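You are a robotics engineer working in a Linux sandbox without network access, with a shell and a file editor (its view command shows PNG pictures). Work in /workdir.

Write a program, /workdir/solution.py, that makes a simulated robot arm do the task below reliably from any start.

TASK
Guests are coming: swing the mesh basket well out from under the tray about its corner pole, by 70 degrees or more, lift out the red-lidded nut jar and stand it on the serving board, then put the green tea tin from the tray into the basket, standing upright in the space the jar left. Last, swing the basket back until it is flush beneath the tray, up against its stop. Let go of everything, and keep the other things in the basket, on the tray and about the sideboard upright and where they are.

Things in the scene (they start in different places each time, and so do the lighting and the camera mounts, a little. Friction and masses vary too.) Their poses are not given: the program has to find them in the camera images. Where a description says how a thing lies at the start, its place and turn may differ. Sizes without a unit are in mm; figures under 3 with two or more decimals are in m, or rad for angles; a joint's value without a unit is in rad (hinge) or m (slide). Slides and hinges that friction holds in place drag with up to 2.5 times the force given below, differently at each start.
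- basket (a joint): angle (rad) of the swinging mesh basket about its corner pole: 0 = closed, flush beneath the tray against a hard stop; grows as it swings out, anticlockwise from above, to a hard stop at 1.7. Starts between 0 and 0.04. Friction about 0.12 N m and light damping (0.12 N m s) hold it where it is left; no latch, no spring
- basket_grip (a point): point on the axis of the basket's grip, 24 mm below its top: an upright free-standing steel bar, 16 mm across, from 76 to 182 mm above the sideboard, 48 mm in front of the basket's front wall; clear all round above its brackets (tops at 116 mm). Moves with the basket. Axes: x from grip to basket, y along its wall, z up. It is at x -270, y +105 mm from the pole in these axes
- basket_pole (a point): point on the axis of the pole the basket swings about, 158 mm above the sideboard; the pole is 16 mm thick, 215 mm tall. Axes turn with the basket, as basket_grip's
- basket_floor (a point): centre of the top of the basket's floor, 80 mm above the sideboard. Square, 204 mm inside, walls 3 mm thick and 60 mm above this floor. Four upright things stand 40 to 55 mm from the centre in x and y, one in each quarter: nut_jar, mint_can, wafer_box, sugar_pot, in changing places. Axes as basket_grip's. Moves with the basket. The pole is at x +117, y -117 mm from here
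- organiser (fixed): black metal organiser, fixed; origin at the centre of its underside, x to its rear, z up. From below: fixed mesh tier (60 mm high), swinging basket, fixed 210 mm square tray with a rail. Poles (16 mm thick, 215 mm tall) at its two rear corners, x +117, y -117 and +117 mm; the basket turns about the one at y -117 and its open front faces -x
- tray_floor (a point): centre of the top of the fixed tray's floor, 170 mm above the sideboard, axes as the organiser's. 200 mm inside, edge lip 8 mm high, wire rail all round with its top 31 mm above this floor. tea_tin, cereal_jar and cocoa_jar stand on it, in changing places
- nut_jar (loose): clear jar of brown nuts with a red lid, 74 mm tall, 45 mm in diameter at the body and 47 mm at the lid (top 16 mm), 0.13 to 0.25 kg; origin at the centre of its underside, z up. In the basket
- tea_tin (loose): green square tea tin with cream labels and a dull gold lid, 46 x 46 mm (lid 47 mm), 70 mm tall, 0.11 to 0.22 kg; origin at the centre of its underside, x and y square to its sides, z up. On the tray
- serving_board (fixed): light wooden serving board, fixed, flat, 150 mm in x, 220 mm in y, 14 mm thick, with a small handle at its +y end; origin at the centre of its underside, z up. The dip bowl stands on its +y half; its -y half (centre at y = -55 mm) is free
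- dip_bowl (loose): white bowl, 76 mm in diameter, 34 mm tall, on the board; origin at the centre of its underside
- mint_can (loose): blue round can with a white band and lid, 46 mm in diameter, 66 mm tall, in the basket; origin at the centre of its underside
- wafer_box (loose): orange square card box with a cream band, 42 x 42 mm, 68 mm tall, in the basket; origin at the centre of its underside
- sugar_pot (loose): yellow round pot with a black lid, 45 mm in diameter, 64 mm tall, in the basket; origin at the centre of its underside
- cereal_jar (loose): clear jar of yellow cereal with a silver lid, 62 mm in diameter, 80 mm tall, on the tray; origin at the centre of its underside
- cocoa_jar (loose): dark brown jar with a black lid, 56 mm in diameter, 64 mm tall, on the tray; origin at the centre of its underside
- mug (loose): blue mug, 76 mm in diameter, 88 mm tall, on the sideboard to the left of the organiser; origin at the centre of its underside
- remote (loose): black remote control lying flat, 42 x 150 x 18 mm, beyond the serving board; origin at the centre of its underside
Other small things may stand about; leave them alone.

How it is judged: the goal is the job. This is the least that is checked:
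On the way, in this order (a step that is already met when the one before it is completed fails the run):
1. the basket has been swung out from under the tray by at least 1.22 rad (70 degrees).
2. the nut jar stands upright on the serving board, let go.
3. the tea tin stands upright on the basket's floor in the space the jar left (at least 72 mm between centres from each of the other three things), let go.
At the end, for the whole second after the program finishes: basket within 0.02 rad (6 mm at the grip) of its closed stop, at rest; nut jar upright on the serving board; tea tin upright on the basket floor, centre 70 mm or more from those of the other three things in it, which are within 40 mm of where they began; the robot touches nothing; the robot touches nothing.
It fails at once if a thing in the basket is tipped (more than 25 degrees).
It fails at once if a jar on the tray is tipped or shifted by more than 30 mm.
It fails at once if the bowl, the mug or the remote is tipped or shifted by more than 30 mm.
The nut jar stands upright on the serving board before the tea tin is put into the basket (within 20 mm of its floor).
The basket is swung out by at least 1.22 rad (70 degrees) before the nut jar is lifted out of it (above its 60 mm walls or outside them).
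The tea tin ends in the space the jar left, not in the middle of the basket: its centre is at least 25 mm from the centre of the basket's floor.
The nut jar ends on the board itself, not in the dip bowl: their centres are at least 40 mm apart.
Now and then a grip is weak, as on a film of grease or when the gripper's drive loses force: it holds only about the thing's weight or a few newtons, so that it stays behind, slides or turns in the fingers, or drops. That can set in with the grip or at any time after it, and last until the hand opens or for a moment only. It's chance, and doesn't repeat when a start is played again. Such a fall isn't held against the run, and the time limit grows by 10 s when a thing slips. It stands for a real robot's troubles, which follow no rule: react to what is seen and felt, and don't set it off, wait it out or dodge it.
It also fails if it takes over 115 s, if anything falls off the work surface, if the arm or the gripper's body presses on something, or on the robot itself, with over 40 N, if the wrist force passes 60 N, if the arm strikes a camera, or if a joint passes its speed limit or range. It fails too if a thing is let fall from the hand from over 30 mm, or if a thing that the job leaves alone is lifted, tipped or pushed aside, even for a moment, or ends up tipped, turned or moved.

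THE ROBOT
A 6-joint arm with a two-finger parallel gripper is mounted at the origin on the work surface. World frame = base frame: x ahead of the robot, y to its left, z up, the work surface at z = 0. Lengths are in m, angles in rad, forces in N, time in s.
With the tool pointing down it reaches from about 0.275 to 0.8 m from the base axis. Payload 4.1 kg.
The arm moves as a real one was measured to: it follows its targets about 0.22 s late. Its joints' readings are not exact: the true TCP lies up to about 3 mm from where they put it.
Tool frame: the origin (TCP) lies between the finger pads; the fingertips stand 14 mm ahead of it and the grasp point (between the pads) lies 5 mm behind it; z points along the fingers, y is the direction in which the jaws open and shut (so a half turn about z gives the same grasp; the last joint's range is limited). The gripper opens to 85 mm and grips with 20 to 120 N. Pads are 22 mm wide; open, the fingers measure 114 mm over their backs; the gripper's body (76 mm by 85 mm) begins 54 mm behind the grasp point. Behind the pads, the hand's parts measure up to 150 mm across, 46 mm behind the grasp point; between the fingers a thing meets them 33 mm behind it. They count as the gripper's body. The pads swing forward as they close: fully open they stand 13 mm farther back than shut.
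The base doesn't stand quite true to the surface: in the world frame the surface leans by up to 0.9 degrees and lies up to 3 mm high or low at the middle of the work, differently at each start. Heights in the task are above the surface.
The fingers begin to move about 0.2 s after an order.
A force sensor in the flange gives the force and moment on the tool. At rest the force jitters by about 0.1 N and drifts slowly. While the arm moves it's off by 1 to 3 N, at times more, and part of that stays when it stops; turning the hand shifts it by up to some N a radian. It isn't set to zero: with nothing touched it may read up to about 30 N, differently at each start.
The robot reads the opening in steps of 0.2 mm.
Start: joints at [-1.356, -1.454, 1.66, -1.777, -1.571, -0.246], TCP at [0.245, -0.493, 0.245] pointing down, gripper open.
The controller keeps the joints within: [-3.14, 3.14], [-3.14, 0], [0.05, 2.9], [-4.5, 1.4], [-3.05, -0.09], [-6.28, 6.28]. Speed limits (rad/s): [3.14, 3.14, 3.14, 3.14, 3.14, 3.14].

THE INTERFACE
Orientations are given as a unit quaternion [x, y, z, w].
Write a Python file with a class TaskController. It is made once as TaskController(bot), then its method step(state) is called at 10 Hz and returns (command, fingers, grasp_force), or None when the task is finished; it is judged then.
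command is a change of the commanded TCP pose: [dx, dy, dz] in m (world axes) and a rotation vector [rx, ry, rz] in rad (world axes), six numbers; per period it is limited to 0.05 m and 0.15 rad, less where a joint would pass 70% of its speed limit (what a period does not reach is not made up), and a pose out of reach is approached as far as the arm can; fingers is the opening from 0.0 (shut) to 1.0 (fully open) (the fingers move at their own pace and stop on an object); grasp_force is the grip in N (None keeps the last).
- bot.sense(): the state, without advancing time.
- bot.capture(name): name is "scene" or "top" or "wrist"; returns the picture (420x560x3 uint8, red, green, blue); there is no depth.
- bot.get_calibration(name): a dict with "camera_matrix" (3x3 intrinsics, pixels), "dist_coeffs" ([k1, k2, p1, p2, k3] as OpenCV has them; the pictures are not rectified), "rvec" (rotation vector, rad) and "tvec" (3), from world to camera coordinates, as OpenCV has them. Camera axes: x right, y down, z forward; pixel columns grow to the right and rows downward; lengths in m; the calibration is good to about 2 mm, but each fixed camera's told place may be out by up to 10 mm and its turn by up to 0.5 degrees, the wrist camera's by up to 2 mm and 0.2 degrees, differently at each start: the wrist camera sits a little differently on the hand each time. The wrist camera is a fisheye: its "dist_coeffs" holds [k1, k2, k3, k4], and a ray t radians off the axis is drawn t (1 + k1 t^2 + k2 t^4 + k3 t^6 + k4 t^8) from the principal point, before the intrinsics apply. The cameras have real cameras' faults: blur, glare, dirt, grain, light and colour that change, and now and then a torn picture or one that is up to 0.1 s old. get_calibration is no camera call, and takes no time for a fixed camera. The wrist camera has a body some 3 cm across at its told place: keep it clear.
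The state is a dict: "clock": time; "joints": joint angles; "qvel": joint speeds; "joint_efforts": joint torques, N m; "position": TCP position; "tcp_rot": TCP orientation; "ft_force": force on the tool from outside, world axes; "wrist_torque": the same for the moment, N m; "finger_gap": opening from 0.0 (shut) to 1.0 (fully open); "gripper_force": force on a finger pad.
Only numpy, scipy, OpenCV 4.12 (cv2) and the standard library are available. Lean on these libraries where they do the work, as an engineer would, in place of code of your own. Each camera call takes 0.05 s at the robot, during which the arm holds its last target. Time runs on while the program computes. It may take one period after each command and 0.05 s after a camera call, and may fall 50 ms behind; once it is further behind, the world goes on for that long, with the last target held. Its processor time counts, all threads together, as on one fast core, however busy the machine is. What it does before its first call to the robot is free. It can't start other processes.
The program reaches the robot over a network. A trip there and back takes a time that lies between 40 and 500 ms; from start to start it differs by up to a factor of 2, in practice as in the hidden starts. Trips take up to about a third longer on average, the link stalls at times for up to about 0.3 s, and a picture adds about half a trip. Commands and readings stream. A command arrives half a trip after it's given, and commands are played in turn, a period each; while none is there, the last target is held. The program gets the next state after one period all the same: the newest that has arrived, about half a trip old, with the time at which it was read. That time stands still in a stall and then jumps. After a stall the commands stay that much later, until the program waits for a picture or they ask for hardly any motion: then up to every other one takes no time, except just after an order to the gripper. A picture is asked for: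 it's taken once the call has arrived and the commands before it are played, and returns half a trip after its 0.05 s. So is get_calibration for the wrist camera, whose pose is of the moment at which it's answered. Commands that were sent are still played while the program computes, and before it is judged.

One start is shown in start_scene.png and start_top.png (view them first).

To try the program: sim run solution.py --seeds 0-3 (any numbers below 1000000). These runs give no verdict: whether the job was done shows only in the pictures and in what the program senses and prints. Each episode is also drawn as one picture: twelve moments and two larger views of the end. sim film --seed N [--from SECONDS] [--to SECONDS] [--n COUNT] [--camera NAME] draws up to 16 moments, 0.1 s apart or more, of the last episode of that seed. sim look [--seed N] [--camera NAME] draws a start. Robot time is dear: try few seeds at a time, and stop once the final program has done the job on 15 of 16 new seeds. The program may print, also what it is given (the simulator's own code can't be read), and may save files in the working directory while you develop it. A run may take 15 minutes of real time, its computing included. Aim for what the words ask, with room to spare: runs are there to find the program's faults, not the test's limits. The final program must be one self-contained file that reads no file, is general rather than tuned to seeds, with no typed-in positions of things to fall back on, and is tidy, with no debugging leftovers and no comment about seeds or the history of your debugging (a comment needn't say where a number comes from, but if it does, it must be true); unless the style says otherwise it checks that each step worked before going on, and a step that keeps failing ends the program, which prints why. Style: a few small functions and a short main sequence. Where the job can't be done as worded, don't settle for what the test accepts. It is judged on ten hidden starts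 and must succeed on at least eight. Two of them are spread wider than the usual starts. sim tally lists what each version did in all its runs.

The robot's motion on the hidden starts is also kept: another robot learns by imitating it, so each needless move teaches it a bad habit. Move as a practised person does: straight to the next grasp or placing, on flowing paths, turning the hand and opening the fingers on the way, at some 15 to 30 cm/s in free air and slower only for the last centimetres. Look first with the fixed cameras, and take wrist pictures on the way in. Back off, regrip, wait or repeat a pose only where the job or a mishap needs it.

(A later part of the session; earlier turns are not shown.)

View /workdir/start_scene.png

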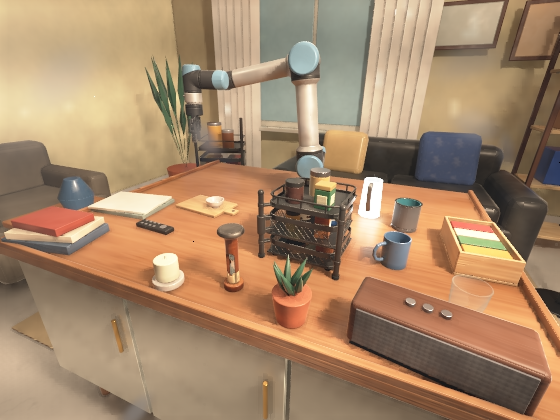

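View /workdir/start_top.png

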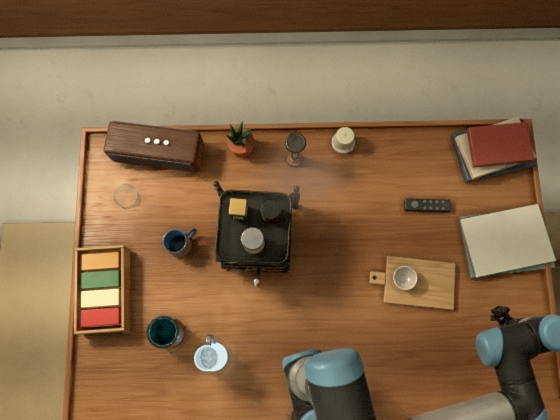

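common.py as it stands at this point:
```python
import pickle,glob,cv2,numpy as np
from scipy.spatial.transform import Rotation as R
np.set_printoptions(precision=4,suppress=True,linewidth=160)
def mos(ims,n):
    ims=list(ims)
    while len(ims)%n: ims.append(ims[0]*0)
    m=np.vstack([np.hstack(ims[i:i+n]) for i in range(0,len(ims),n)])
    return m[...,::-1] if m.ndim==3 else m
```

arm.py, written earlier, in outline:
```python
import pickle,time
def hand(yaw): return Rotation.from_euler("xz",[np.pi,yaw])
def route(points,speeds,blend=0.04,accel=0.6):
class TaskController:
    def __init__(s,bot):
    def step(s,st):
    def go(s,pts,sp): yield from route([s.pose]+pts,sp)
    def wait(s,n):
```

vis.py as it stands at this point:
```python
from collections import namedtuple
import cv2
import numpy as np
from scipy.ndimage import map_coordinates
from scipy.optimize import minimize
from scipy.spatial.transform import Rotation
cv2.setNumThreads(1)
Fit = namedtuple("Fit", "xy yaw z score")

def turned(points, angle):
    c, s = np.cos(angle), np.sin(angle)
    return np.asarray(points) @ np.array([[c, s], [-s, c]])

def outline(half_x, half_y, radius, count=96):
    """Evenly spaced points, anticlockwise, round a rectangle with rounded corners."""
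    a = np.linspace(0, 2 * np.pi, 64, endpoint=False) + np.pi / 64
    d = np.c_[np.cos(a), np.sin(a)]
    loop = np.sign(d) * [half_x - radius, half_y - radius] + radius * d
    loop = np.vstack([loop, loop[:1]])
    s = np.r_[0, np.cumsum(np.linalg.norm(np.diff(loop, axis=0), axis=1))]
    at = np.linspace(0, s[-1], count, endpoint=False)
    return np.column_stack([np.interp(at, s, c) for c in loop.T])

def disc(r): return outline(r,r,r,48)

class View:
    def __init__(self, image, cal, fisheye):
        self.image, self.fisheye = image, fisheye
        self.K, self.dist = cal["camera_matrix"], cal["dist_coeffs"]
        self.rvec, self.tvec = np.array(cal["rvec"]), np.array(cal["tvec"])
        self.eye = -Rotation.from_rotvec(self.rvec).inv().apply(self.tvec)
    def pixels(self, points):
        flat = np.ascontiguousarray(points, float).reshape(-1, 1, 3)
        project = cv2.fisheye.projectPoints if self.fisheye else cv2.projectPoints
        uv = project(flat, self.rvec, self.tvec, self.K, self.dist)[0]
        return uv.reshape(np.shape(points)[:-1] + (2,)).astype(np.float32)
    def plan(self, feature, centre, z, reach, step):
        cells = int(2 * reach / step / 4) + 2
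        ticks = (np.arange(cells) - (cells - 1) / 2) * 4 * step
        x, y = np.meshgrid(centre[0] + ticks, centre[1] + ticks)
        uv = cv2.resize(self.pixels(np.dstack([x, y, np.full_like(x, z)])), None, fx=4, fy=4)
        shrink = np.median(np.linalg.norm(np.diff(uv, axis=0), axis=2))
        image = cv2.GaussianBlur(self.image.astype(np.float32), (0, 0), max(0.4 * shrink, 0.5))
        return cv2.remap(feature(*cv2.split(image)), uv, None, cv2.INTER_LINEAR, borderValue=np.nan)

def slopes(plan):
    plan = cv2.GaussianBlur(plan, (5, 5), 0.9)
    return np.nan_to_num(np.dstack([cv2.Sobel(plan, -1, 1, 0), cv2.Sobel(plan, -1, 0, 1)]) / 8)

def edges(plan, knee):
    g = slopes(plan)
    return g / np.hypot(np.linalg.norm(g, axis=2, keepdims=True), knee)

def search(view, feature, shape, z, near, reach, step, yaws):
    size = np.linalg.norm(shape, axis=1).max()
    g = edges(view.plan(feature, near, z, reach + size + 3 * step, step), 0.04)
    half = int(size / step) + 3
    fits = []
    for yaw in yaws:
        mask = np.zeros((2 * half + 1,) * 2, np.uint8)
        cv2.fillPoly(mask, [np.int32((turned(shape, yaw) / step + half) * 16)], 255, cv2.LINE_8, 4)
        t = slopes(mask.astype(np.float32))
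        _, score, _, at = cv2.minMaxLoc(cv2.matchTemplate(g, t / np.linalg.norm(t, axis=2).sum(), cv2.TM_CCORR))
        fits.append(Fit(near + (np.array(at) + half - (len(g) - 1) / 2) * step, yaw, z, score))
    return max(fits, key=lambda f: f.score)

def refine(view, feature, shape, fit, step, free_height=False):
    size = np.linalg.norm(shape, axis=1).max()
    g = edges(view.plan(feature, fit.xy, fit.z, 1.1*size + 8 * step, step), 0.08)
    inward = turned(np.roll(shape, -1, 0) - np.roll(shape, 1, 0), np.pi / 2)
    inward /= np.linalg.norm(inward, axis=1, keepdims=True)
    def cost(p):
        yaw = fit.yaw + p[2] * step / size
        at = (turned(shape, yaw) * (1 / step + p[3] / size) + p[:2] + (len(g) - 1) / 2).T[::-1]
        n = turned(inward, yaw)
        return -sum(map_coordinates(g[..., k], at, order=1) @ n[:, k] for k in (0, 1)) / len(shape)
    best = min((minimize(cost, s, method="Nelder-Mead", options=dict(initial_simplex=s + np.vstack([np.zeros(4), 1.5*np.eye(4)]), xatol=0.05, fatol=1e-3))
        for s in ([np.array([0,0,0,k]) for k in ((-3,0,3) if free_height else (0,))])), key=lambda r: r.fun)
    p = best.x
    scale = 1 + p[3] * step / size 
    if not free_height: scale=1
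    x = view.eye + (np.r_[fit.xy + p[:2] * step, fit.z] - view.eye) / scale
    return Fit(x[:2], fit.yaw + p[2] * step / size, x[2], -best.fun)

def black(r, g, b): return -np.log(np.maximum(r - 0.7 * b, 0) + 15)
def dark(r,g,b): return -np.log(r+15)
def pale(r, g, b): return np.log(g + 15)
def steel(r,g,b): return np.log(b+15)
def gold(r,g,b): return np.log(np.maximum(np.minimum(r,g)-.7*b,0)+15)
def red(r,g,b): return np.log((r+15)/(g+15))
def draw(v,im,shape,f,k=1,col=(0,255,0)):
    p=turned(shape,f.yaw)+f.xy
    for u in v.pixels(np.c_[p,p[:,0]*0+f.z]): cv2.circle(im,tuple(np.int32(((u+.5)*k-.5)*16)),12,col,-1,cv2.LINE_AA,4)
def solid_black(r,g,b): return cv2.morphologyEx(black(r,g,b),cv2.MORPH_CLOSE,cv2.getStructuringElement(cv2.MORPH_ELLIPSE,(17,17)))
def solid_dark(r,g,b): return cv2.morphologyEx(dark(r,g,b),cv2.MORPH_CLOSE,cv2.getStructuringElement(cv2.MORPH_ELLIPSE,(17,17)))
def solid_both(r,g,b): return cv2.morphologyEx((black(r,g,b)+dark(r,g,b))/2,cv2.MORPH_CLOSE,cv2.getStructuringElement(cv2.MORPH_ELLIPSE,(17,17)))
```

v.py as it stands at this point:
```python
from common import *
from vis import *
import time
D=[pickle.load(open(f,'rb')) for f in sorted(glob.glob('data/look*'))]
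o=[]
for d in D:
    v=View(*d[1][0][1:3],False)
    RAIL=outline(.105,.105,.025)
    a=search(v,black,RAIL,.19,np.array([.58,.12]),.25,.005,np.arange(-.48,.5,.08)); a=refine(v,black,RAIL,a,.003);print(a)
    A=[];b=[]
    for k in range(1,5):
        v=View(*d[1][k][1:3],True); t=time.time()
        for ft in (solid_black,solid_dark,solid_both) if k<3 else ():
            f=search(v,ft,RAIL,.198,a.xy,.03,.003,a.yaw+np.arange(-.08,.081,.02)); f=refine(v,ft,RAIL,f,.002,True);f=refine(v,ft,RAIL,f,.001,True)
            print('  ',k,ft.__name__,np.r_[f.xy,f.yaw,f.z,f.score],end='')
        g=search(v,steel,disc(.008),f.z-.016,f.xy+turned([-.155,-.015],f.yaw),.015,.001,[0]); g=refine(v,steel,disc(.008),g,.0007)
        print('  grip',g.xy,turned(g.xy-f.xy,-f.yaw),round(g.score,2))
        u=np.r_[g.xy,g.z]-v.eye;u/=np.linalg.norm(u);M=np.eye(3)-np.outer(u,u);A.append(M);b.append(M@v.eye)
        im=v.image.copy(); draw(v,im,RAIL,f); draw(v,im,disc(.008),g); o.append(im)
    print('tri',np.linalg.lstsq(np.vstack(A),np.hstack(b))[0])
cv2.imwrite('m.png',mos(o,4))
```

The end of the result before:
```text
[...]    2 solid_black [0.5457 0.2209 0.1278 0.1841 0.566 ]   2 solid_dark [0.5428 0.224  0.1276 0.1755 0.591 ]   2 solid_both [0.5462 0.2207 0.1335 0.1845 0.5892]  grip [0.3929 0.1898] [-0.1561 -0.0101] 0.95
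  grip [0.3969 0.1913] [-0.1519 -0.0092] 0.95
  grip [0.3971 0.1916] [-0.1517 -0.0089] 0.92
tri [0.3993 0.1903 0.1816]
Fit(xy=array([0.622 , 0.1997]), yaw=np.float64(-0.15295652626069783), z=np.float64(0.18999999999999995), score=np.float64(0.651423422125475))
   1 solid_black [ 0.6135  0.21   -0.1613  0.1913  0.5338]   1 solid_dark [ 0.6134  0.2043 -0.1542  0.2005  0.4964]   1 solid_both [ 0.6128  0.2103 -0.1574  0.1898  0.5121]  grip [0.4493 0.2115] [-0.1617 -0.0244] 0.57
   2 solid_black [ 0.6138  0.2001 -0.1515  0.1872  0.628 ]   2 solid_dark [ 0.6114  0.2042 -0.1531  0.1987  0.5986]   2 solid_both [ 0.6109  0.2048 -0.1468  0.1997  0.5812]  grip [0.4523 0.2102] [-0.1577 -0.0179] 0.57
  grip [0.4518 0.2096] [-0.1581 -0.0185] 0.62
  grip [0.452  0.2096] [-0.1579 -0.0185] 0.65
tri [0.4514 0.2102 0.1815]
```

```bash
cd /workdir; python3 - <<'E'
s=open('vis.py').read()
a=s.index('def refine'); b=s.index('def black')
s=s[:a]+'''def refine(view, feature, shape, fit, step, span, free_height=False):
    size = np.linalg.norm(shape, axis=1).max()
    g = slopes(view.plan(feature, fit.xy, fit.z, size + 2 * span, step))
    inward = turned(np.roll(shape, -1, 0) - np.roll(shape, 1, 0), np.pi / 2)
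    inward /= np.linalg.norm(inward, axis=1, keepdims=True)

    def placed(p):
        return turned(shape, fit.yaw + p[2] / size) * (1 + p[3] / size) + p[:2]

    p = np.zeros(4)
    for reach in (span, 0.6 * span, 2.5 * step):
        n = turned(inward, fit.yaw + p[2] / size)
        along = placed(p)[:, None] + np.arange(-reach, reach, step / 4)[:, None] * n[:, None]
        at = (along / step + (len(g) - 1) / 2).T[::-1]
        rise = sum(map_coordinates(g[..., k], at, order=1) * n[:, k] for k in (0, 1))
        edge = along[np.arange(len(shape)), rise.argmax(0)]
        weight = np.clip(rise.max(0) / 0.04, 0, 1)

        def misfit(q):
            off = weight * np.sum((placed(q) - edge) * n, axis=1)
            return np.r_[off, 0.1 * q[:3], (0.1 if free_height else 2) * q[3]] / step

        p = least_squares(misfit, p, loss="cauchy", f_scale=max(0.15*reach/step,0.7), x_scale=step, max_nfev=20).x
    score = np.mean(weight * (np.abs(np.sum((placed(p) - edge) * n, axis=1)) < 1.5 * step))
    scale = 1 + p[3] / size if free_height else 1
    x = view.eye + (np.r_[fit.xy + p[:2], fit.z] - view.eye) / scale
    return Fit(x[:2], fit.yaw + p[2] / size, x[2], score)

'''+s[b:]
s=s.replace('import minimize','import least_squares')
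open('vis.py','w').write(s)
s=open('v.py').read()
s=s.replace('a,.003);print','a,.003,.01);print').replace("f=refine(v,ft,RAIL,f,.002,True);f=refine(v,ft,RAIL,f,.001,True)","f=refine(v,ft,RAIL,f,.001,.01,True)").replace('g,.0007','g,.0007,.003')
open('v.py','w').write(s)
E
python3 v.py
```

```text
Fit(xy=array([0.6133, 0.2458]), yaw=np.float64(-0.13392632099669508), z=np.float64(0.18999999999999995), score=np.float64(0.8020833333333334))
   1 solid_black [ 0.6031  0.2471 -0.1345  0.1986  0.4925]   1 solid_dark [ 0.603   0.2471 -0.1331  0.198   0.4757]   1 solid_both [ 0.6031  0.2471 -0.1339  0.1984  0.4978]  grip [0.448  0.2503] [-0.1541 -0.0175] 1.0
   2 solid_black [ 0.6031  0.2472 -0.1333  0.1975  0.5625]   2 solid_dark [ 0.6024  0.2468 -0.1317  0.1966  0.5775]   2 solid_both [ 0.6028  0.247  -0.133   0.1972  0.5729]  grip [0.4483 0.2504] [-0.1535 -0.0171] 0.9
  grip [0.4474 0.2499] [-0.1544 -0.0177] 1.0
  grip [0.4479 0.25  ] [-0.1539 -0.0176] 1.0
tri [0.4467 0.2507 0.178 ]
Fit(xy=array([0.5125, 0.2322]), yaw=np.float64(0.03462279300207488), z=np.float64(0.18999999999999995), score=np.float64(0.7848245390674236))
   1 solid_black [0.513  0.2428 0.011  0.1965 0.4358]   1 solid_dark [0.5126 0.2426 0.0124 0.1931 0.4479]   1 solid_both [0.5127 0.2425 0.0116 0.1939 0.4375]  grip [0.361  0.2284] [-0.1518 -0.0124] 1.0
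   2 solid_black [0.513  0.2433 0.0141 0.1947 0.5417]   2 solid_dark [0.5126 0.2429 0.014  0.1933 0.5417]   2 solid_both [0.5126 0.2431 0.0148 0.1939 0.5625]  grip [0.3619 0.2291] [-0.1509 -0.0117] 1.0
  grip [0.361  0.2277] [-0.1518 -0.0131] 1.0
  grip [0.3613 0.2274] [-0.1515 -0.0134] 1.0
tri [0.3599 0.229  0.1729]
Fit(xy=array([0.5374, 0.2387]), yaw=np.float64(0.13645841699062944), z=np.float64(0.18999999999999995), score=np.float64(0.8204725822428184))
   1 solid_black [0.55   0.2245 0.1208 0.1983 0.4375]   1 solid_dark [0.5496 0.2235 0.1227 0.1941 0.4167]   1 solid_both [0.55   0.2245 0.1225 0.1981 0.4492]  grip [0.3993 0.1906] [-0.1538 -0.0152] 1.0
   2 solid_black [0.5494 0.2252 0.1252 0.1983 0.5104]   2 solid_dark [0.5492 0.2245 0.1275 0.1965 0.5087]   2 solid_both [0.5494 0.2251 0.1259 0.1985 0.5044]  grip [0.3989 0.1909] [-0.1536 -0.015 ] 1.0
  grip [0.3995 0.19  ] [-0.1531 -0.0161] 1.0
  grip [0.4001 0.1896] [-0.1526 -0.0165] 1.0
tri [0.3993 0.1903 0.1818]
Fit(xy=array([0.6137, 0.2018]), yaw=np.float64(-0.16120195701391277), z=np.float64(0.18999999999999995), score=np.float64(0.7712829570237884))
   1 solid_black [ 0.6131  0.2046 -0.1541  0.2014  0.5144]   1 solid_dark [ 0.6131  0.2044 -0.1543  0.2001  0.5398]   1 solid_both [ 0.6132  0.2045 -0.1548  0.201   0.5256]  grip [0.4526 0.2097] [-0.1595 -0.0196] 0.93
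   2 solid_black [ 0.6134  0.2002 -0.1516  0.1872  0.6458]   2 solid_dark [ 0.618   0.2032 -0.1548  0.1993  0.5833]   2 solid_both [ 0.6137  0.2001 -0.1511  0.1873  0.6458]  grip [0.4461 0.2113] [-0.1674 -0.0141] 0.84
  grip [0.4491 0.2117] [-0.1645 -0.0133] 0.97
  grip [0.4487 0.2125] [-0.165  -0.0126] 0.98
tri [0.4513 0.2101 0.181 ]
```

```bash
cd /workdir; cat > v2.py <<'E'
from common import *
from vis import *
d=pickle.load(open(sorted(glob.glob('data/look*'))[3],'rb'))
v=View(*d[1][2][1:3],True)
o=[cv2.cvtColor(cv2.normalize(f(*cv2.split(cv2.GaussianBlur(v.image.astype('f4'),(0,0),.5))),None,0,255,32).astype('u1'),cv2.COLOR_GRAY2RGB) for f in (solid_black,solid_dark,dark)]
cv2.imwrite('m.png',cv2.resize(mos(o+[v.image],2),None,fx=1.5,fy=1.5))
E
python3 v2.py
```

View /workdir/m.png

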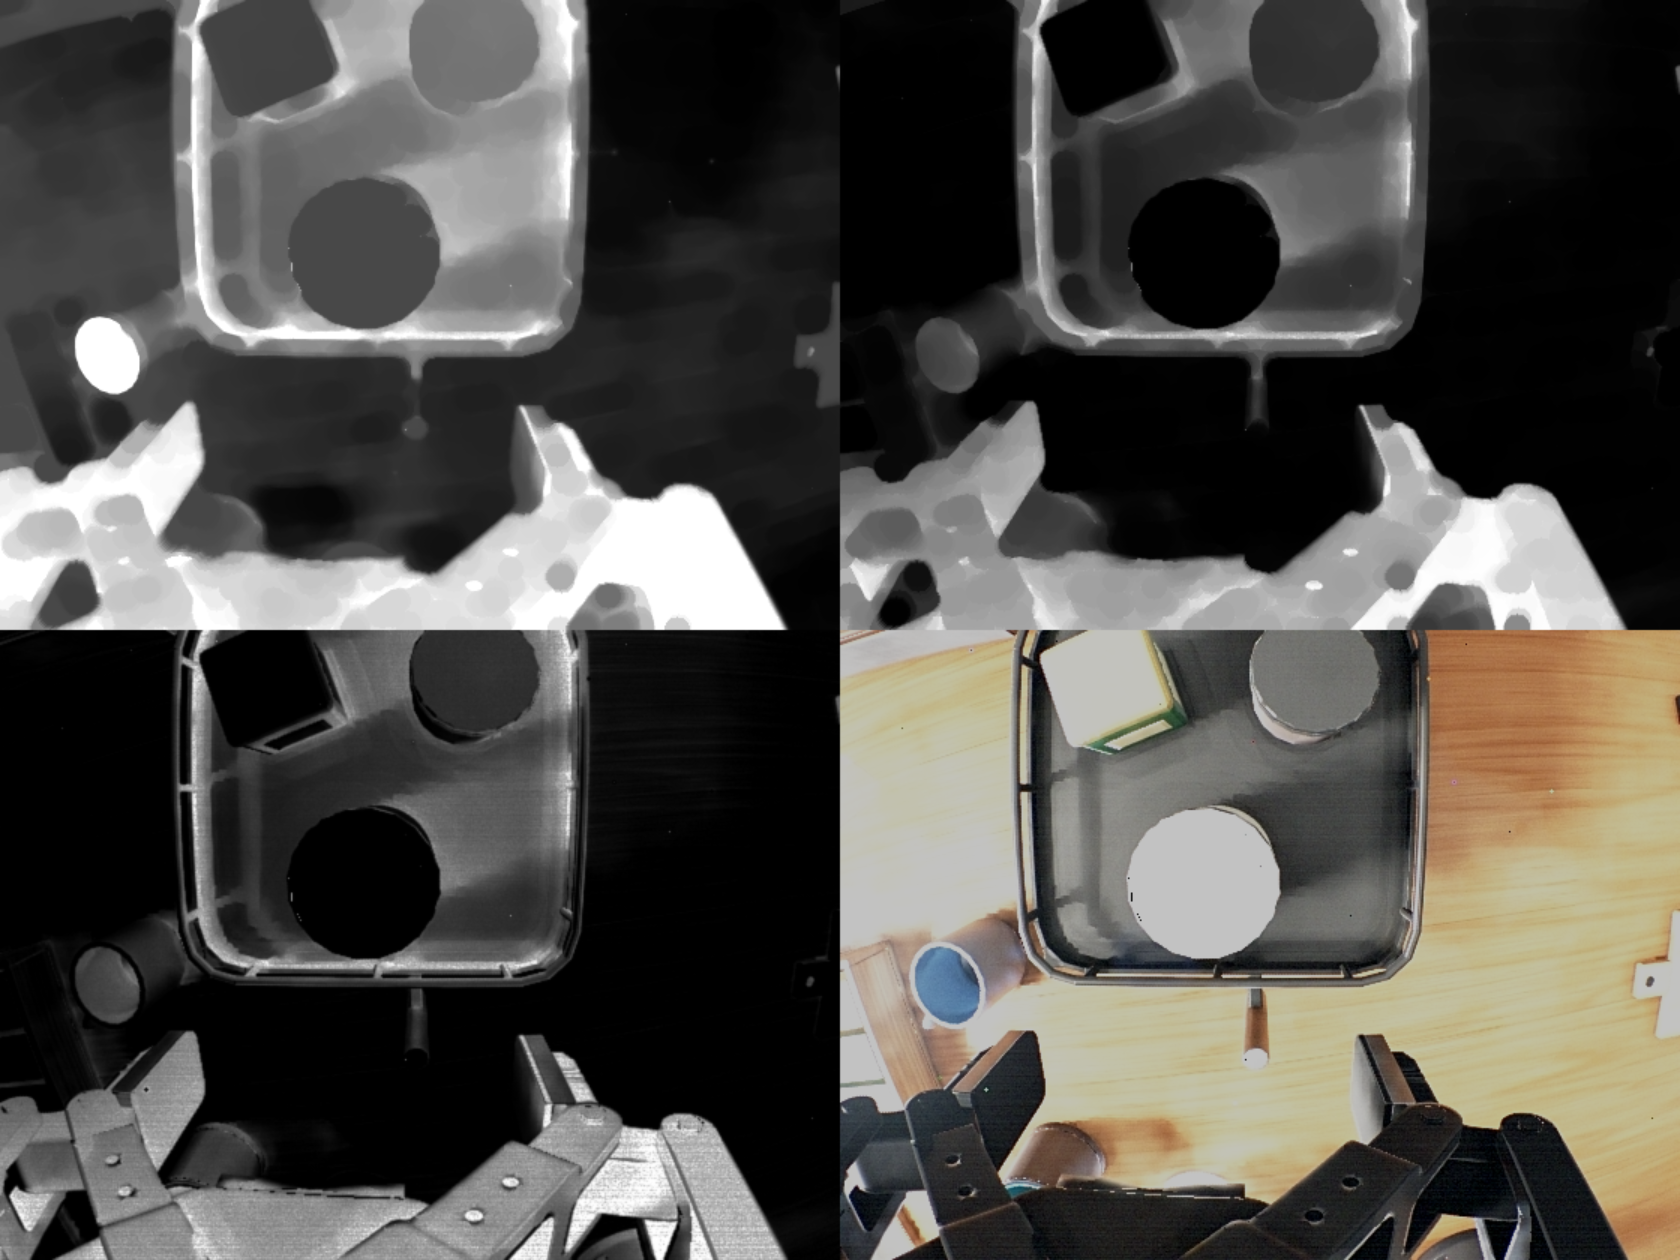

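```bash
cd /workdir; cat > solution.py <<'E'
"""Swing the basket out, move the nut jar to the board and the tea tin into its place, swing it back.

The top camera gives the rough layout and the wrist camera the exact places, both by fitting known
outlines. Every action is a generator of hand poses (x, y, z, yaw), one per control period.
"""
from collections import namedtuple

import cv2
import numpy as np
from scipy.ndimage import gaussian_filter1d, map_coordinates
from scipy.optimize import least_squares
from scipy.spatial.transform import Rotation

cv2.setNumThreads(1)

# Heights above the sideboard.
BOARD_TOP, BASKET_FLOOR, BASKET_RIM, TRAY_FLOOR, RAIL_TOP = 0.014, 0.080, 0.140, 0.170, 0.201
BAR_TOP, POLE_TOP, CONTENTS_TOP, CEREAL_TOP = 0.182, 0.215, 0.150, 0.250
# The pole from the organiser's centre; the basket's centre and its bar from the pole.
POLE, BASKET, BAR = np.array([0.117, -0.117]), np.array([-0.117, 0.117]), np.array([-0.270, 0.105])
BAR_RADIUS = np.linalg.norm(BAR)
BAR_YAW = np.arctan2(-BAR[1], -BAR[0])  # hand yaw that puts the jaws along the bar's path

PERIOD = 0.1
FAST, NEAR, CREEP, ACCEL = 0.28, 0.14, 0.015, 0.6
TURN_ARM = 0.2  # metres of path that a radian of hand turn counts as
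STROKE = 0.085
PICK_GAP, BAR_GAP, HOLD_GAP = 0.066, 0.050, 0.018
PICK_DEPTH = 0.020  # TCP below the top of a thing
BAR_DEPTH = 0.026
BLEND = 0.04
TRIES = 3

Fit = namedtuple("Fit", "xy yaw z score")
Thing = namedtuple("Thing", "name height lid colour")


class Failed(Exception):
    """A step did not work and cannot be put right."""


# ---------------------------------------------------------------- geometry

def turned(points, angle):
    c, s = np.cos(angle), np.sin(angle)
    return np.asarray(points) @ np.array([[c, s], [-s, c]])


def wrapped(angle, period=2 * np.pi):
    return (angle + period / 2) % period - period / 2


def outline(half_x, half_y, radius, count=96):
    """Evenly spaced points, anticlockwise, round a rectangle with rounded corners."""
    a = (np.arange(64) + 0.5) * np.pi / 32
    d = np.c_[np.cos(a), np.sin(a)]
    loop = np.sign(d) * [half_x - radius, half_y - radius] + radius * d
    loop = np.vstack([loop, loop[:1]])
    s = np.r_[0, np.cumsum(np.linalg.norm(np.diff(loop, axis=0), axis=1))]
    return np.column_stack([np.interp(np.linspace(0, s[-1], count, endpoint=False), s, c) for c in loop.T])


def disc(radius):
    return outline(radius, radius, radius, 48)


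def at_height(points, z):
    return np.c_[points, np.full(len(points), z)]


RAIL, BOARD, RIM = outline(0.105, 0.105, 0.025), outline(0.075, 0.110, 0.003), outline(0.103, 0.103, 0.003)


# ---------------------------------------------------------------- vision

def black(r, g, b):
    return -np.log(np.maximum(r - 0.7 * b, 0) + 15)


def silhouette(r, g, b):
    """Darkness, with the gaps under the tray's rail filled in."""
    filled = cv2.morphologyEx(r, cv2.MORPH_OPEN, cv2.getStructuringElement(cv2.MORPH_ELLIPSE, (17, 17)))
    return -2 * filled / np.percentile(r[::4, ::4], 70)


def pale(r, g, b):
    return np.log(g + 15)


def steel(r, g, b):
    return np.log(b + 15)


def gold(r, g, b):
    return np.log(np.maximum(np.minimum(r, g) - 0.6 * b, 0) + 25)


def red(r, g, b):
    return np.log((r + 15) / (g + 15))


JAR = Thing("nut jar", 0.074, disc(0.0235), red)
TIN = Thing("tea tin", 0.070, outline(0.0235, 0.0235, 0.003, 48), gold)


class View:
    """A picture with the pose of its camera."""

    def __init__(self, image, calibration, fisheye):
        self.image = image.astype(np.float32)
        self.project = cv2.fisheye.projectPoints if fisheye else cv2.projectPoints
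        self.camera = [np.array(calibration[k], float) for k in ("rvec", "tvec", "camera_matrix", "dist_coeffs")]
        self.eye = -Rotation.from_rotvec(self.camera[0]).inv().apply(self.camera[1])

    def pixels(self, points):
        uv = self.project(np.ascontiguousarray(points).reshape(-1, 1, 3), *self.camera)[0]
        return uv.reshape(points.shape[:-1] + (2,)).astype(np.float32)

    def plan(self, colour, centre, z, reach, step):
        """The picture's colour measure on a square grid in the level plane at height z."""
        cells = int(reach / step / 2) + 2
        ticks = (np.arange(cells) - (cells - 1) / 2) * 4 * step
        x, y = np.meshgrid(centre[0] + ticks, centre[1] + ticks)
        uv = cv2.resize(self.pixels(np.dstack([x, y, np.full_like(x, z)])), None, fx=4, fy=4)
        shrink = np.median(np.linalg.norm(np.diff(uv, axis=0), axis=2))
        image = cv2.GaussianBlur(self.image, (0, 0), max(0.4 * float(shrink), 0.5))
        return cv2.remap(colour(*cv2.split(image)), uv, None, cv2.INTER_LINEAR, borderValue=np.nan)


def slopes(plan):
    plan = cv2.GaussianBlur(plan, (5, 5), 0.9)
    return np.nan_to_num(np.dstack([cv2.Sobel(plan, -1, 1, 0), cv2.Sobel(plan, -1, 0, 1)]) / 8)


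def search(view, colour, shape, z, near, reach, step, yaws):
    """Where the shape's outline best matches edges at which the colour measure rises inwards."""
    half = int(np.linalg.norm(shape, axis=1).max() / step) + 3
    edges = slopes(view.plan(colour, near, z, reach + half * step, step))
    edges /= np.hypot(np.linalg.norm(edges, axis=2, keepdims=True), 0.04)
    fits = []
    for yaw in yaws:
        mask = np.zeros((2 * half + 1,) * 2, np.float32)
        cv2.fillPoly(mask, [np.int32((turned(shape, yaw) / step + half) * 16)], 1, shift=4)
        pattern = slopes(mask)
        pattern /= np.linalg.norm(pattern, axis=2).sum()
        _, score, _, at = cv2.minMaxLoc(cv2.matchTemplate(edges, pattern, cv2.TM_CCORR))
        fits.append(Fit(near + (np.array(at) + half - (len(edges) - 1) / 2) * step, yaw, z, score))
    return max(fits, key=lambda fit: fit.score)


def refine(view, colour, shape, fit, step, span, free_height=False):
    """Snap an outline to the edges within span of it. The score is the share of it that lies on one."""
    size = np.linalg.norm(shape, axis=1).max()
    edges = slopes(view.plan(colour, fit.xy, fit.z, size + 2 * span, step))
    inward = turned(np.roll(shape, -1, 0) - np.roll(shape, 1, 0), fit.yaw + np.pi / 2)
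    inward /= np.linalg.norm(inward, axis=1, keepdims=True)

    def placed(p):
        return turned(shape, fit.yaw + p[2] / size) * (1 + p[3] / size) + p[:2]

    def misses(p):
        return np.sum((placed(p) - found) * inward, axis=1) / step

    p = np.zeros(4)
    stiffness = np.array([0.1, 0.1, 0.1, 0.1 if free_height else 2]) / step
    for reach in (span, 0.6 * span, 2.5 * step):
        across = placed(p)[:, None] + np.arange(-reach, reach, step / 4)[:, None] * inward[:, None]
        cells = (across / step + (len(edges) - 1) / 2).T[::-1]
        rise = sum(map_coordinates(edges[..., k], cells, order=1) * inward[:, k] for k in (0, 1))
        found, weight = across[np.arange(len(shape)), rise.argmax(0)], np.clip(rise.max(0) / 0.04, 0, 1)
        p = least_squares(lambda q: np.r_[weight * misses(q), stiffness * q], p, loss="cauchy",
                          f_scale=max(0.15 * reach / step, 0.7), x_scale=step, max_nfev=15).x
    scale = 1 + p[3] / size if free_height else 1
    point = view.eye + (np.r_[fit.xy + p[:2], fit.z] - view.eye) / scale
    return Fit(point[:2], fit.yaw + p[2] / size, point[2], np.mean(weight * (np.abs(misses(p)) < 1.5)))


def locate(view, colour, shape, z, near, reach, step, yaws=(0.0,), free_height=False):
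    rough = search(view, colour, shape, z, near, reach, 2 * step, yaws)
    return refine(view, colour, shape, rough, step, (9 if free_height else 4) * step, free_height)


def find_lid(view, thing, floor, near, reach, step=0.001):
    yaws = np.arange(8) * np.pi / 16 if thing is TIN else (0.0,)
    return locate(view, thing.colour, thing.lid, floor + thing.height, near, reach, step, yaws)


class Scene:
    """What is known of the layout, in the robot's frame."""

    def __init__(self, top):
        """Search the arm's side of the top picture for the organiser, the board and what is on the tray."""
        below = top.eye - top.eye[2] * (axis := Rotation.from_rotvec(top.camera[0]).as_matrix()[2]) / axis[2]
        yaws = np.arange(-0.5, 0.51, 0.1)
        self.tray = locate(top, black, RAIL, RAIL_TOP, below[:2], 0.35, 0.003, yaws)
        self.board = locate(top, pale, BOARD, BOARD_TOP, below[:2], 0.50, 0.003, yaws)
        self.tin = find_lid(top, TIN, TRAY_FLOOR, self.tray.xy, 0.08, 0.002)
        self.cereal = locate(top, steel, disc(0.031), CEREAL_TOP, self.tray.xy, 0.08, 0.002)
        self.top_error = np.zeros(2)
        self.level = 0.0  # height of the sideboard under the organiser
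        self.angle = 0.0
        self.jar_spot = None

    def correct(self, tray):
        """Take the wrist camera's fit of the tray, and move all that the top camera saw along with it."""
        shift = tray.xy - self.tray.xy
        self.board, self.tin, self.cereal = (f._replace(xy=f.xy + shift) for f in (self.board, self.tin, self.cereal))
        self.tray, self.level, self.top_error = tray, tray.z - RAIL_TOP, self.top_error - shift

    def on_tray(self, points):
        return self.tray.xy + turned(points, self.tray.yaw)

    def on_basket(self, points, angle=None):
        """World place of points given from the pole, in the basket's axes."""
        return self.on_tray(POLE + turned(points, self.angle if angle is None else angle))

    def bar_pose(self, angle, rise=0.0):
        return np.r_[self.on_basket(BAR, angle), self.level + BAR_TOP - BAR_DEPTH + rise,
                     self.tray.yaw + angle + BAR_YAW]

    def bar_angle(self, xy):
        """The basket's angle if its bar is at xy, and how far xy lies off the bar's path."""
        x, y = turned(turned(xy - self.tray.xy, -self.tray.yaw) - POLE, -np.arctan2(BAR[1], BAR[0]))
        return np.arctan2(y, x), np.hypot(x, y) - BAR_RADIUS

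    def obstacles(self, angle=None):
        """Points on the top edges of what the hand must keep clear of."""
        parts = [(self.on_tray(RAIL), RAIL_TOP), (self.cereal.xy + disc(0.031), CEREAL_TOP),
                 (self.on_tray(POLE + disc(0.012)), POLE_TOP), (self.on_tray(np.abs(POLE) + disc(0.012)), POLE_TOP),
                 (self.on_basket(BASKET + RIM, angle), BASKET_RIM), (self.on_basket(BAR + disc(0.008), angle), BAR_TOP)]
        return np.vstack([at_height(points, top + self.level) for points, top in parts])


# ---------------------------------------------------------------- planning

# Boxes round the hand at PICK_GAP, in its own axes: centre x, y; half sizes x, y; underside above the TCP.
HAND = np.array([[0, 0, 0.011, 0.043, -0.012],
                 [0, 0, 0.014, 0.050, 0.008],
                 [0, 0, 0.019, 0.068, 0.025],
                 [0, 0, 0.038, 0.043, 0.055],
                 [0.068, -0.020, 0.020, 0.020, 0.105]])


def clearance(pose, obstacles):
    """Least distance from the hand to the obstacles, which reach down to the sideboard."""
    local = turned(obstacles[:, :2] - pose[:2], -pose[3])
    side = np.abs(local[:, None] - HAND[:, :2]) - HAND[:, 2:4]
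    gaps = np.dstack([side, pose[2] + HAND[:, 4] - obstacles[:, 2:]])
    return np.min(np.linalg.norm(np.maximum(gaps, 0), axis=2) + np.minimum(gaps.max(axis=2), 0))


def best_pose(point, start_yaw, obstacles, side=None):
    """The hand pose at a point with room enough for the least turn; square to a side, if one is given."""
    turns = np.arange(-16, 17) * np.pi / 24 if side is None else wrapped(side - start_yaw + np.arange(4) * np.pi / 2)
    poses = [np.r_[point, start_yaw + turn] for turn in turns]
    return max(poses, key=lambda p: min(clearance(p, obstacles), 0.02) - 0.004 * abs(p[3] - start_yaw))


def board_spot(scene, angle):
    """A place on the board's free half, out of the basket's sweep, and the room to spare there."""
    grid = np.mgrid[-0.036:0.037:0.009, -0.073:-0.036:0.009].reshape(2, -1).T
    spots = scene.board.xy + turned(grid, scene.board.yaw)
    swept = np.vstack([scene.on_basket(np.vstack([BASKET + RIM, BAR + disc(0.008)]), a)
                       for a in np.linspace(angle - 0.8, angle, 17)])
    room = np.minimum(np.linalg.norm(spots[:, None] - swept, axis=2).min(axis=1) - 0.024, 0.045)
    best = np.argmax(room - 0.3 * np.linalg.norm(grid - [0, -0.055], axis=1))
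    return spots[best], room[best]


def opening_angle(scene):
    """As wide as is handy, unless the basket would then crowd the board."""
    return max((1.62, 1.56, 1.50), key=lambda a: min(board_spot(scene, a)[1], 0.025) + 0.05 * a)


def neighbours(scene, quarter):
    """Where the basket's other three things may reach, whichever they are."""
    others = [q for q in ([1, 1], [1, -1], [-1, 1], [-1, -1]) if not np.array_equal(q, quarter)]
    points = np.vstack([0.0475 * np.array(q) + outline(0.031, 0.031, 0.012, 32) for q in others])
    return at_height(scene.on_basket(BASKET + points), CONTENTS_TOP + scene.level)


def rounded(points, speeds):
    """A polyline with its corners rounded, and the speed limit on each of its new segments."""
    path, limits = [points[0]], []
    for before, corner, after, v0, v1 in zip(points, points[1:], points[2:], speeds, speeds[1:]):
        ends = [corner + (p - corner) * min(0.5, BLEND / (np.linalg.norm((p - corner)[:3]) + 1e-9))
                for p in (before, after)]
        t = np.linspace(0, 1, 7)[:, None]
        path += list((1 - t) ** 2 * ends[0] + 2 * t * (1 - t) * corner + t ** 2 * ends[1])
        limits += [v0] + list(np.linspace(v0, v1, 6))
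    return np.array(path + [points[-1]]), np.array(limits + [speeds[-1]])


def timed(path, limits, end_speed=0.0):
    """One pose per period along a path, within the speed limits and ACCEL."""
    lengths = np.linalg.norm(np.diff(path, axis=0) * [1, 1, 1, TURN_ARM], axis=1) + 1e-9
    s = np.r_[0, np.cumsum(lengths)]
    u = np.linspace(0, s[-1], 200)
    cap = limits[np.clip(np.searchsorted(s, u) - 1, 0, len(limits) - 1)].astype(float)
    cap[0], cap[-1] = 0, end_speed
    v = np.sqrt(np.min(cap ** 2 + 2 * ACCEL * np.abs(u[:, None] - u), axis=1))
    t = np.r_[0, np.cumsum(2 * u[1] / (v[1:] + v[:-1]))]
    at = np.interp(np.linspace(0, t[-1], int(t[-1] / PERIOD) + 2)[1:], t, u)
    return np.column_stack([np.interp(at, s, c) for c in path.T])


# ---------------------------------------------------------------- the arm

class Arm:
    """The hand, pointing down. Its pose is the one last commanded."""

    def __init__(self, bot):
        self.bot, self.state = bot, bot.sense()
        self.pose = np.zeros(4)
        self.pose = self.measured()
        self.opening, self.force = STROKE, 20.0
        self.lens = self.mount = None

    def measured(self):
        x, y, _ = Rotation.from_quat(self.state["tcp_rot"]).apply([1, 0, 0])
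        return np.r_[self.state["position"], self.pose[3] + wrapped(np.arctan2(y, x) - self.pose[3])]

    def gap(self):
        return self.state["finger_gap"] * STROKE

    def move(self, points, speeds, end_speed=0.0):
        yield from timed(*rounded(np.array([self.pose, *points]), speeds), end_speed)

    def hop(self, goal, height, end_speed=0.0):
        """Up, across at no less than a height, and down to the goal, in one arch."""
        points, speeds = [], []
        if self.pose[2] < height:
            points, speeds = [np.r_[self.pose[:2], height + BLEND / 2, self.pose[3]]], [FAST]
        points.append(np.r_[goal[:2], max(height + BLEND / 2, goal[2]), goal[3]])
        speeds.append(FAST)
        if goal[2] < points[-1][2]:
            points.append(goal)
            speeds.append(NEAR)
        yield from self.move(points, speeds, end_speed)

    def wait(self, done, timeout):
        start = self.state["clock"]
        while not done() and self.state["clock"] < start + timeout:
            yield self.pose
        return done()

    def settle(self, within=0.002):
        def there():
            return np.linalg.norm((self.measured() - self.pose) * [1, 1, 1, TURN_ARM]) < within

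        for _ in range(TRIES):
            if (yield from self.wait(there, 1.8)):
                return
            goal, self.pose = self.pose, self.measured()
            yield from self.move([goal], [NEAR])
        raise Failed("the arm does not reach its goal")

    def feel(self, path):
        """Creep along a path until something resists. Returns the pose of the touch, or None."""
        heading = (path[-1] - path[0])[:3] / np.linalg.norm((path[-1] - path[0])[:3])
        readings = []
        for pose in [*path, *[path[-1]] * 6]:
            readings.append(-self.state["ft_force"] @ heading)
            if readings[-1] > np.median(readings[:5]) + 5.0:
                return self.measured()
            yield pose
        return None

    def look(self, camera):
        image = self.bot.capture(camera)
        if camera != "wrist":
            return View(image, self.bot.get_calibration(camera), False)
        self.state = self.bot.sense()
        hand = Rotation.from_quat(self.state["tcp_rot"]).inv()
        if self.lens is None:
            self.lens = self.bot.get_calibration("wrist")
            state = self.bot.sense()
            world = Rotation.from_rotvec(self.lens["rvec"])
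            self.mount = world * Rotation.from_quat(state["tcp_rot"]), world.apply(state["position"]) + self.lens["tvec"]
        world = self.mount[0] * hand
        pose = dict(rvec=world.as_rotvec(), tvec=self.mount[1] - world.apply(self.state["position"]))
        return View(image, {**self.lens, **pose}, True)

    def find(self, what, detect):
        """Take wrist pictures until detect makes something of one."""
        yield from self.settle()
        for _ in range(TRIES + 1):
            found = detect(self.look("wrist"))
            if found is not None:
                return found
            yield self.pose
        raise Failed(f"the wrist camera does not find {what}")


# ---------------------------------------------------------------- steps

def find_bar(view, scene, angle, reach):
    bar = locate(view, steel, disc(0.008), scene.level + BAR_TOP, scene.on_basket(BAR, angle), reach, 0.0006)
    angle, off_path = scene.bar_angle(bar.xy)
    print("bar", bar, angle, off_path)
    return angle if bar.score > 0.5 and abs(off_path) < 0.005 else None


def survey_organiser(arm, scene):
    def detect(view):
        tray = locate(view, silhouette, RAIL, RAIL_TOP, rough.xy, 0.035, 0.0012,
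                      rough.yaw + np.arange(-2, 3) * 0.03, free_height=True)
        print("tray", tray)
        if tray.score < 0.3 or abs(tray.z - RAIL_TOP) > 0.015:
            return None
        scene.correct(tray)
        return find_bar(view, scene, 0.02, 0.012)

    rough = scene.tray
    goal = np.r_[scene.on_tray([-0.105, 0]), 0.335, rough.yaw - 0.15]
    yield from arm.move([goal], [FAST])
    scene.angle = yield from arm.find("the organiser", detect)


def take_bar(arm, scene, height):
    """Bring the jaws round the bar, just slack, so that it can find its own radius between the pads."""
    arm.opening = BAR_GAP
    yield from arm.hop(scene.bar_pose(scene.angle), height)
    arm.opening = HOLD_GAP
    yield from arm.wait(lambda: arm.gap() < HOLD_GAP + 0.006, 1.5)


def bar_path(scene, start, end, count=30):
    return np.array([scene.bar_pose(a) for a in np.linspace(start, end, count)])


def swing(arm, scene, angle, end_speed=0.0):
    path = bar_path(scene, scene.angle, angle)
    yield from timed(path, np.full(len(path) - 1, FAST), end_speed)
    scene.angle = angle


def let_go(arm, opening):
    before = arm.gap()
    arm.opening = opening
    if not (yield from arm.wait(lambda: arm.gap() > before + 0.004, 2.5)):
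        raise Failed("the fingers do not open")


def open_basket(arm, scene):
    yield from take_bar(arm, scene, scene.level + 0.27)
    yield from swing(arm, scene, opening_angle(scene))
    yield from arm.settle(0.004)
    yield from let_go(arm, PICK_GAP)


def survey_basket(arm, scene):
    def detect(view):
        jar = find_lid(view, JAR, scene.level + BASKET_FLOOR, scene.on_basket(BASKET), 0.075)
        print("jar", jar, turned(jar.xy - scene.on_basket(BASKET), -scene.tray.yaw - scene.angle), scene.angle)
        find_bar(view, scene, scene.angle, 0.02)
        return jar if jar.score > 0.6 else None

    goal = np.r_[scene.on_basket(BASKET + [-0.060, 0.010]), scene.level + 0.30, scene.tray.yaw + scene.angle - 0.15]
    yield from arm.move([scene.bar_pose(scene.angle, 0.085), goal], [FAST, FAST])
    return (yield from arm.find("the nut jar", detect))


def grasp(arm, thing, lid, obstacles, height):
    pose = best_pose(np.r_[lid.xy, lid.z - PICK_DEPTH], arm.pose[3], obstacles, lid.yaw if thing is TIN else None)
    print("grasp", pose, clearance(pose, obstacles))
    arm.opening = PICK_GAP
    yield from arm.hop(pose, height)
    yield from arm.settle(0.008)
    arm.opening, arm.force = 0.0, 25.0
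    yield from arm.wait(lambda: arm.state["gripper_force"] > 10, 1.5)
    print("held", arm.gap(), arm.state["gripper_force"])


def put(arm, thing, xy, floor, obstacles, height):
    pose = best_pose(np.r_[xy, floor + thing.height - PICK_DEPTH], arm.pose[3], obstacles)
    print("put", pose, clearance(pose, obstacles))
    lift = np.array([0, 0, 0.009, 0])
    yield from arm.hop(pose + lift, height, CREEP)
    touch = yield from arm.feel(np.linspace(pose + lift, pose - lift, 13)[1:])
    print("touch", None if touch is None else touch - pose, arm.gap())
    if touch is not None:
        yield touch
    yield from let_go(arm, PICK_GAP)


def main(arm):
    scene = Scene(arm.look("top"))
    print(vars(scene))
    arm.look("wrist")
    yield from survey_organiser(arm, scene)
    yield from open_basket(arm, scene)
    jar = yield from survey_basket(arm, scene)
    quarter = np.sign(turned(jar.xy - scene.on_basket(BASKET), -scene.tray.yaw - scene.angle))
    crowded = np.vstack([scene.obstacles(), neighbours(scene, quarter)])
    yield from grasp(arm, JAR, jar, crowded, scene.level + 0.22)
    spot, room = board_spot(scene, scene.angle)
    print("spot", spot, room)
    yield from put(arm, JAR, spot, scene.level + BOARD_TOP, scene.obstacles(), scene.level + BAR_TOP + 0.07)
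    side = arm.pose[3]
    goal = best_pose(np.r_[scene.tin.xy, scene.tin.z - PICK_DEPTH], side, scene.obstacles(), scene.tin.yaw)
    goal = goal + np.r_[turned([-0.03, 0], goal[3]), 0.095, 0]
    yield from arm.move([np.r_[arm.pose[:2], 0.25, side], np.r_[(arm.pose[:2] + goal[:2]) / 2, goal[2], (side + goal[3]) / 2], goal], [FAST] * 3)
    tin = yield from arm.find("the tin", lambda v: find_lid(v, TIN, scene.level + TRAY_FLOOR, scene.tin.xy, 0.02))
    print("tin", tin, scene.tin)
    arm.look("top")
    yield from grasp(arm, TIN, tin, scene.obstacles(), scene.level + 0.27)
    yield from put(arm, TIN, scene.on_basket(BASKET + 0.048 * quarter), scene.level + BASKET_FLOOR, crowded, scene.level + 0.315)
    yield from take_bar(arm, scene, scene.level + 0.21)
    arm.look("top")
    yield from swing(arm, scene, 0.02, CREEP)
    touch = yield from arm.feel(bar_path(scene, 0.02, -0.035, 12)[1:])
    print("stop", None if touch is None else scene.bar_angle(touch[:2]))
    if touch is not None:
        yield touch
    yield from let_go(arm, BAR_GAP)
    yield from arm.move([arm.pose + [0, 0, 0.07, 0]], [FAST])
    yield from arm.settle()
    find_bar(arm.look("wrist"), scene, 0, 0.015)


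class TaskController:
    def __init__(self, bot):
        self.arm = Arm(bot)
        self.poses = main(self.arm)

    def step(self, state):
        arm = self.arm
        arm.state = state
        try:
            pose = next(self.poses)
        except StopIteration:
            return None
        except Failed as reason:
            print("Stopped:", reason)
            return None
        change, arm.pose = pose - arm.pose, pose
        return [*change[:3], 0.0, 0.0, change[3]], arm.opening / STROKE, arm.force
E
cat > wrap.txt <<'E'

import pickle as _p, time as _t, traceback as _tb
np.set_printoptions(precision=4,suppress=True,linewidth=200,legacy='1.25')
_TC=TaskController; _pics=[]; _look=Arm.look
def _l(self,cam):
    v=_look(self,cam); _pics.append((cam,v.image.astype('u1'),dict(zip(("rvec", "tvec", "camera_matrix", "dist_coeffs"),v.camera)),self.state['clock'])); return v
Arm.look=_l
class TaskController(_TC):
    def __init__(s,bot):
        super().__init__(bot); s.log=[]; s.name='/workdir/data/run_%d.pkl'%(_t.time()*1000%1e9); print(s.name)
    def step(s,st):
        try: r=super().step(st)
        except Exception: print(_tb.format_exc()); r=None
        g=s.poses; names=[]
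        while g is not None and hasattr(g,'gi_code'): names.append(g.gi_code.co_name); g=g.gi_yieldfrom
        s.log.append((st,s.arm.pose.copy(),s.arm.opening,'/'.join(names[1:])))
        if r is None or len(s.log)%100==0: _p.dump((s.log,_pics),open(s.name,'wb'))
        return r
E
cat > go.sh <<'E'
cat solution.py wrap.txt > dev.py; sim run dev.py --seeds $1 2>&1 | tee -a runs.log
E
time bash go.sh 0-1
```

```text
seed 0: stopped at 41.22 s: the force at the wrist passed 60 N (41.22 s, 0.42 s of it while the program computed)
  peaks (forces smoothed over 0.04 s; joint_speed as a share of its limit): {'wrist_N': 60.49, 'joint_speed': 0.42}
  printed:
    /workdir/data/run_217854652.pkl
    {'tray': Fit(xy=array([0.611 , 0.2005]), yaw=-0.1596491318298336, z=0.20100000000000007, score=0.7731412421946597), 'board': Fit(xy=array([ 0.3697, -0.3462]), yaw=-0.07901630884942068, z=0.014000000000000012, score=1.0), 'tin': Fit(xy=array([0.6705, 0.2451]), yaw=0.1987678348528359, z=0.24, score=1.0), 'cereal': Fit(xy=array([0.576 , 0.2149]), yaw=0.003189143183843613, z=0.25, score=0.9791666666666666), 'top_error': array([0., 0.]), 'level': 0.0, 'angle': 0.0, 'jar_spot': None}
    tray Fit(xy=array([0.6091, 0.205 ]), yaw=-0.1532621141619796, z=0.20103197372058673, score=0.53125)
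    bar Fit(xy=array([0.4514, 0.2103]), yaw=0.7765809781360273, z=0.18203197372058671, score=0.9005855222282658) 0.026581294969966418 0.0011191258411998861
    jar Fit(xy=array([0.6329, 0.0156]), yaw=-0.008349236214399878, z=0.1540319737205867, score=0.9791666666666666) [ 0.0538 -0.0492] 1.62
    bar Fit(xy=array([ 0.5752, -0.1808]), yaw=-0.892951120488964, z=0.18203197372058671, score=0.8541666666666666) 1.6137173616080662 -0.005056103165305803
    grasp [0.6329 0.0156 0.134  0.7931] 0.00649622354488088
    held 0.04610304449648712 25.40990992449224
    spot [ 0.3635 -0.3966] 0.045
    put [ 0.3635 -0.3966  0.068   0.7931] 0.2019821010216686
    touch [ 0.0001 -0.0002 -0.0037  0.    ] 0.04610304449648712
    tin Fit(xy=array([0.6606, 0.2435]), yaw=0.19151867681652007, z=0.24003197372058674, score=1.0) Fit(xy=array([0.6687, 0.2495]), yaw=0.1987678348528359, z=0.24, score=1.0)
    grasp [0.6606 0.2435 0.22   0.1915] 0.01661037985537231
    held 0.0465807962529274 28.504817336797714
    put [0.6311 0.01   0.13   0.7151] 0.008935640979112213
    touch [-0.    -0.    -0.002 -0.   ] 0.0465807962529274
    stop (-0.012291838271854925, -2.0516642696144505e-05)
seed 1: stopped at 39.89 s: the force at the wrist passed 60 N (39.89 s, 0.33 s of it while the program computed)
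  peaks (forces smoothed over 0.04 s; joint_speed as a share of its limit): {'wrist_N': 60.65, 'joint_speed': 0.44}
  printed:
    /workdir/data/run_217854652.pkl
    {'tray': Fit(xy=array([0.5355, 0.2377]), yaw=0.1357173973867531, z=0.20100000000000007, score=0.8082380542033363), 'board': Fit(xy=array([ 0.3546, -0.2906]), yaw=0.07197418329998516, z=0.014000000000000012, score=0.9648265807772987), 'tin': Fit(xy=array([0.5014, 0.238 ]), yaw=0.16845015005150182, z=0.24, score=1.0), 'cereal': Fit(xy=array([0.5938, 0.2006]), yaw=0.1598077746032909, z=0.25, score=1.0), 'top_error': array([0., 0.]), 'level': 0.0, 'angle': 0.0, 'jar_spot': None}
    tray Fit(xy=array([0.5495, 0.2247]), yaw=0.1238224200253878, z=0.19831480794491413, score=0.48299941073494784)
    bar Fit(xy=array([0.3977, 0.1902]), yaw=-0.8663133377284616, z=0.1793148079449141, score=0.9791666666666666) 0.013506309164871808 0.0006003130264986556
    jar Fit(xy=array([0.5329, 0.0306]), yaw=-0.009661076502295985, z=0.1513148079449141, score=0.9791666666666666) [0.0513 0.0439] 1.62
    bar Fit(xy=array([ 0.6237, -0.1569]), yaw=-0.0018643635077069873, z=0.1793148079449141, score=0.6580560066790335) 1.6189853926524609 -0.004159527912713845
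    grasp [0.5329 0.0306 0.1313 1.7247] 0.00899999999999998
    held 0.04610304449648712 25.246276259422302
    spot [ 0.3726 -0.3585] 0.045
    put [ 0.3726 -0.3585  0.0653  1.7247] 0.1737647002380278
    touch [ 0.0001 -0.0001  0.0022  0.    ] 0.04610304449648712
    tin Fit(xy=array([0.5081, 0.2241]), yaw=0.15112396369908365, z=0.23731480794491414, score=0.8125) Fit(xy=array([0.5154, 0.2249]), yaw=0.16845015005150182, z=0.24, score=1.0)
    grasp [0.5081 0.2241 0.2173 0.1511] 0.035161569010820126
    held 0.04634192037470727 28.229410350322723
    put [ 0.5294  0.0266  0.1273 -0.6343] 0.01008215923949061
    touch [ 0.0004 -0.0002 -0.0003 -0.    ] 0.04634192037470727
    stop (-0.004917440593295025, -0.00014709445196248172)
seed 0 drawn, picture: /workdir/pics/film_14_0.png
seed 1 drawn, picture: /workdir/pics/film_14_1.png
2 run

real	2m9.027s
user	0m0.077s
sys	0m0.030s
```

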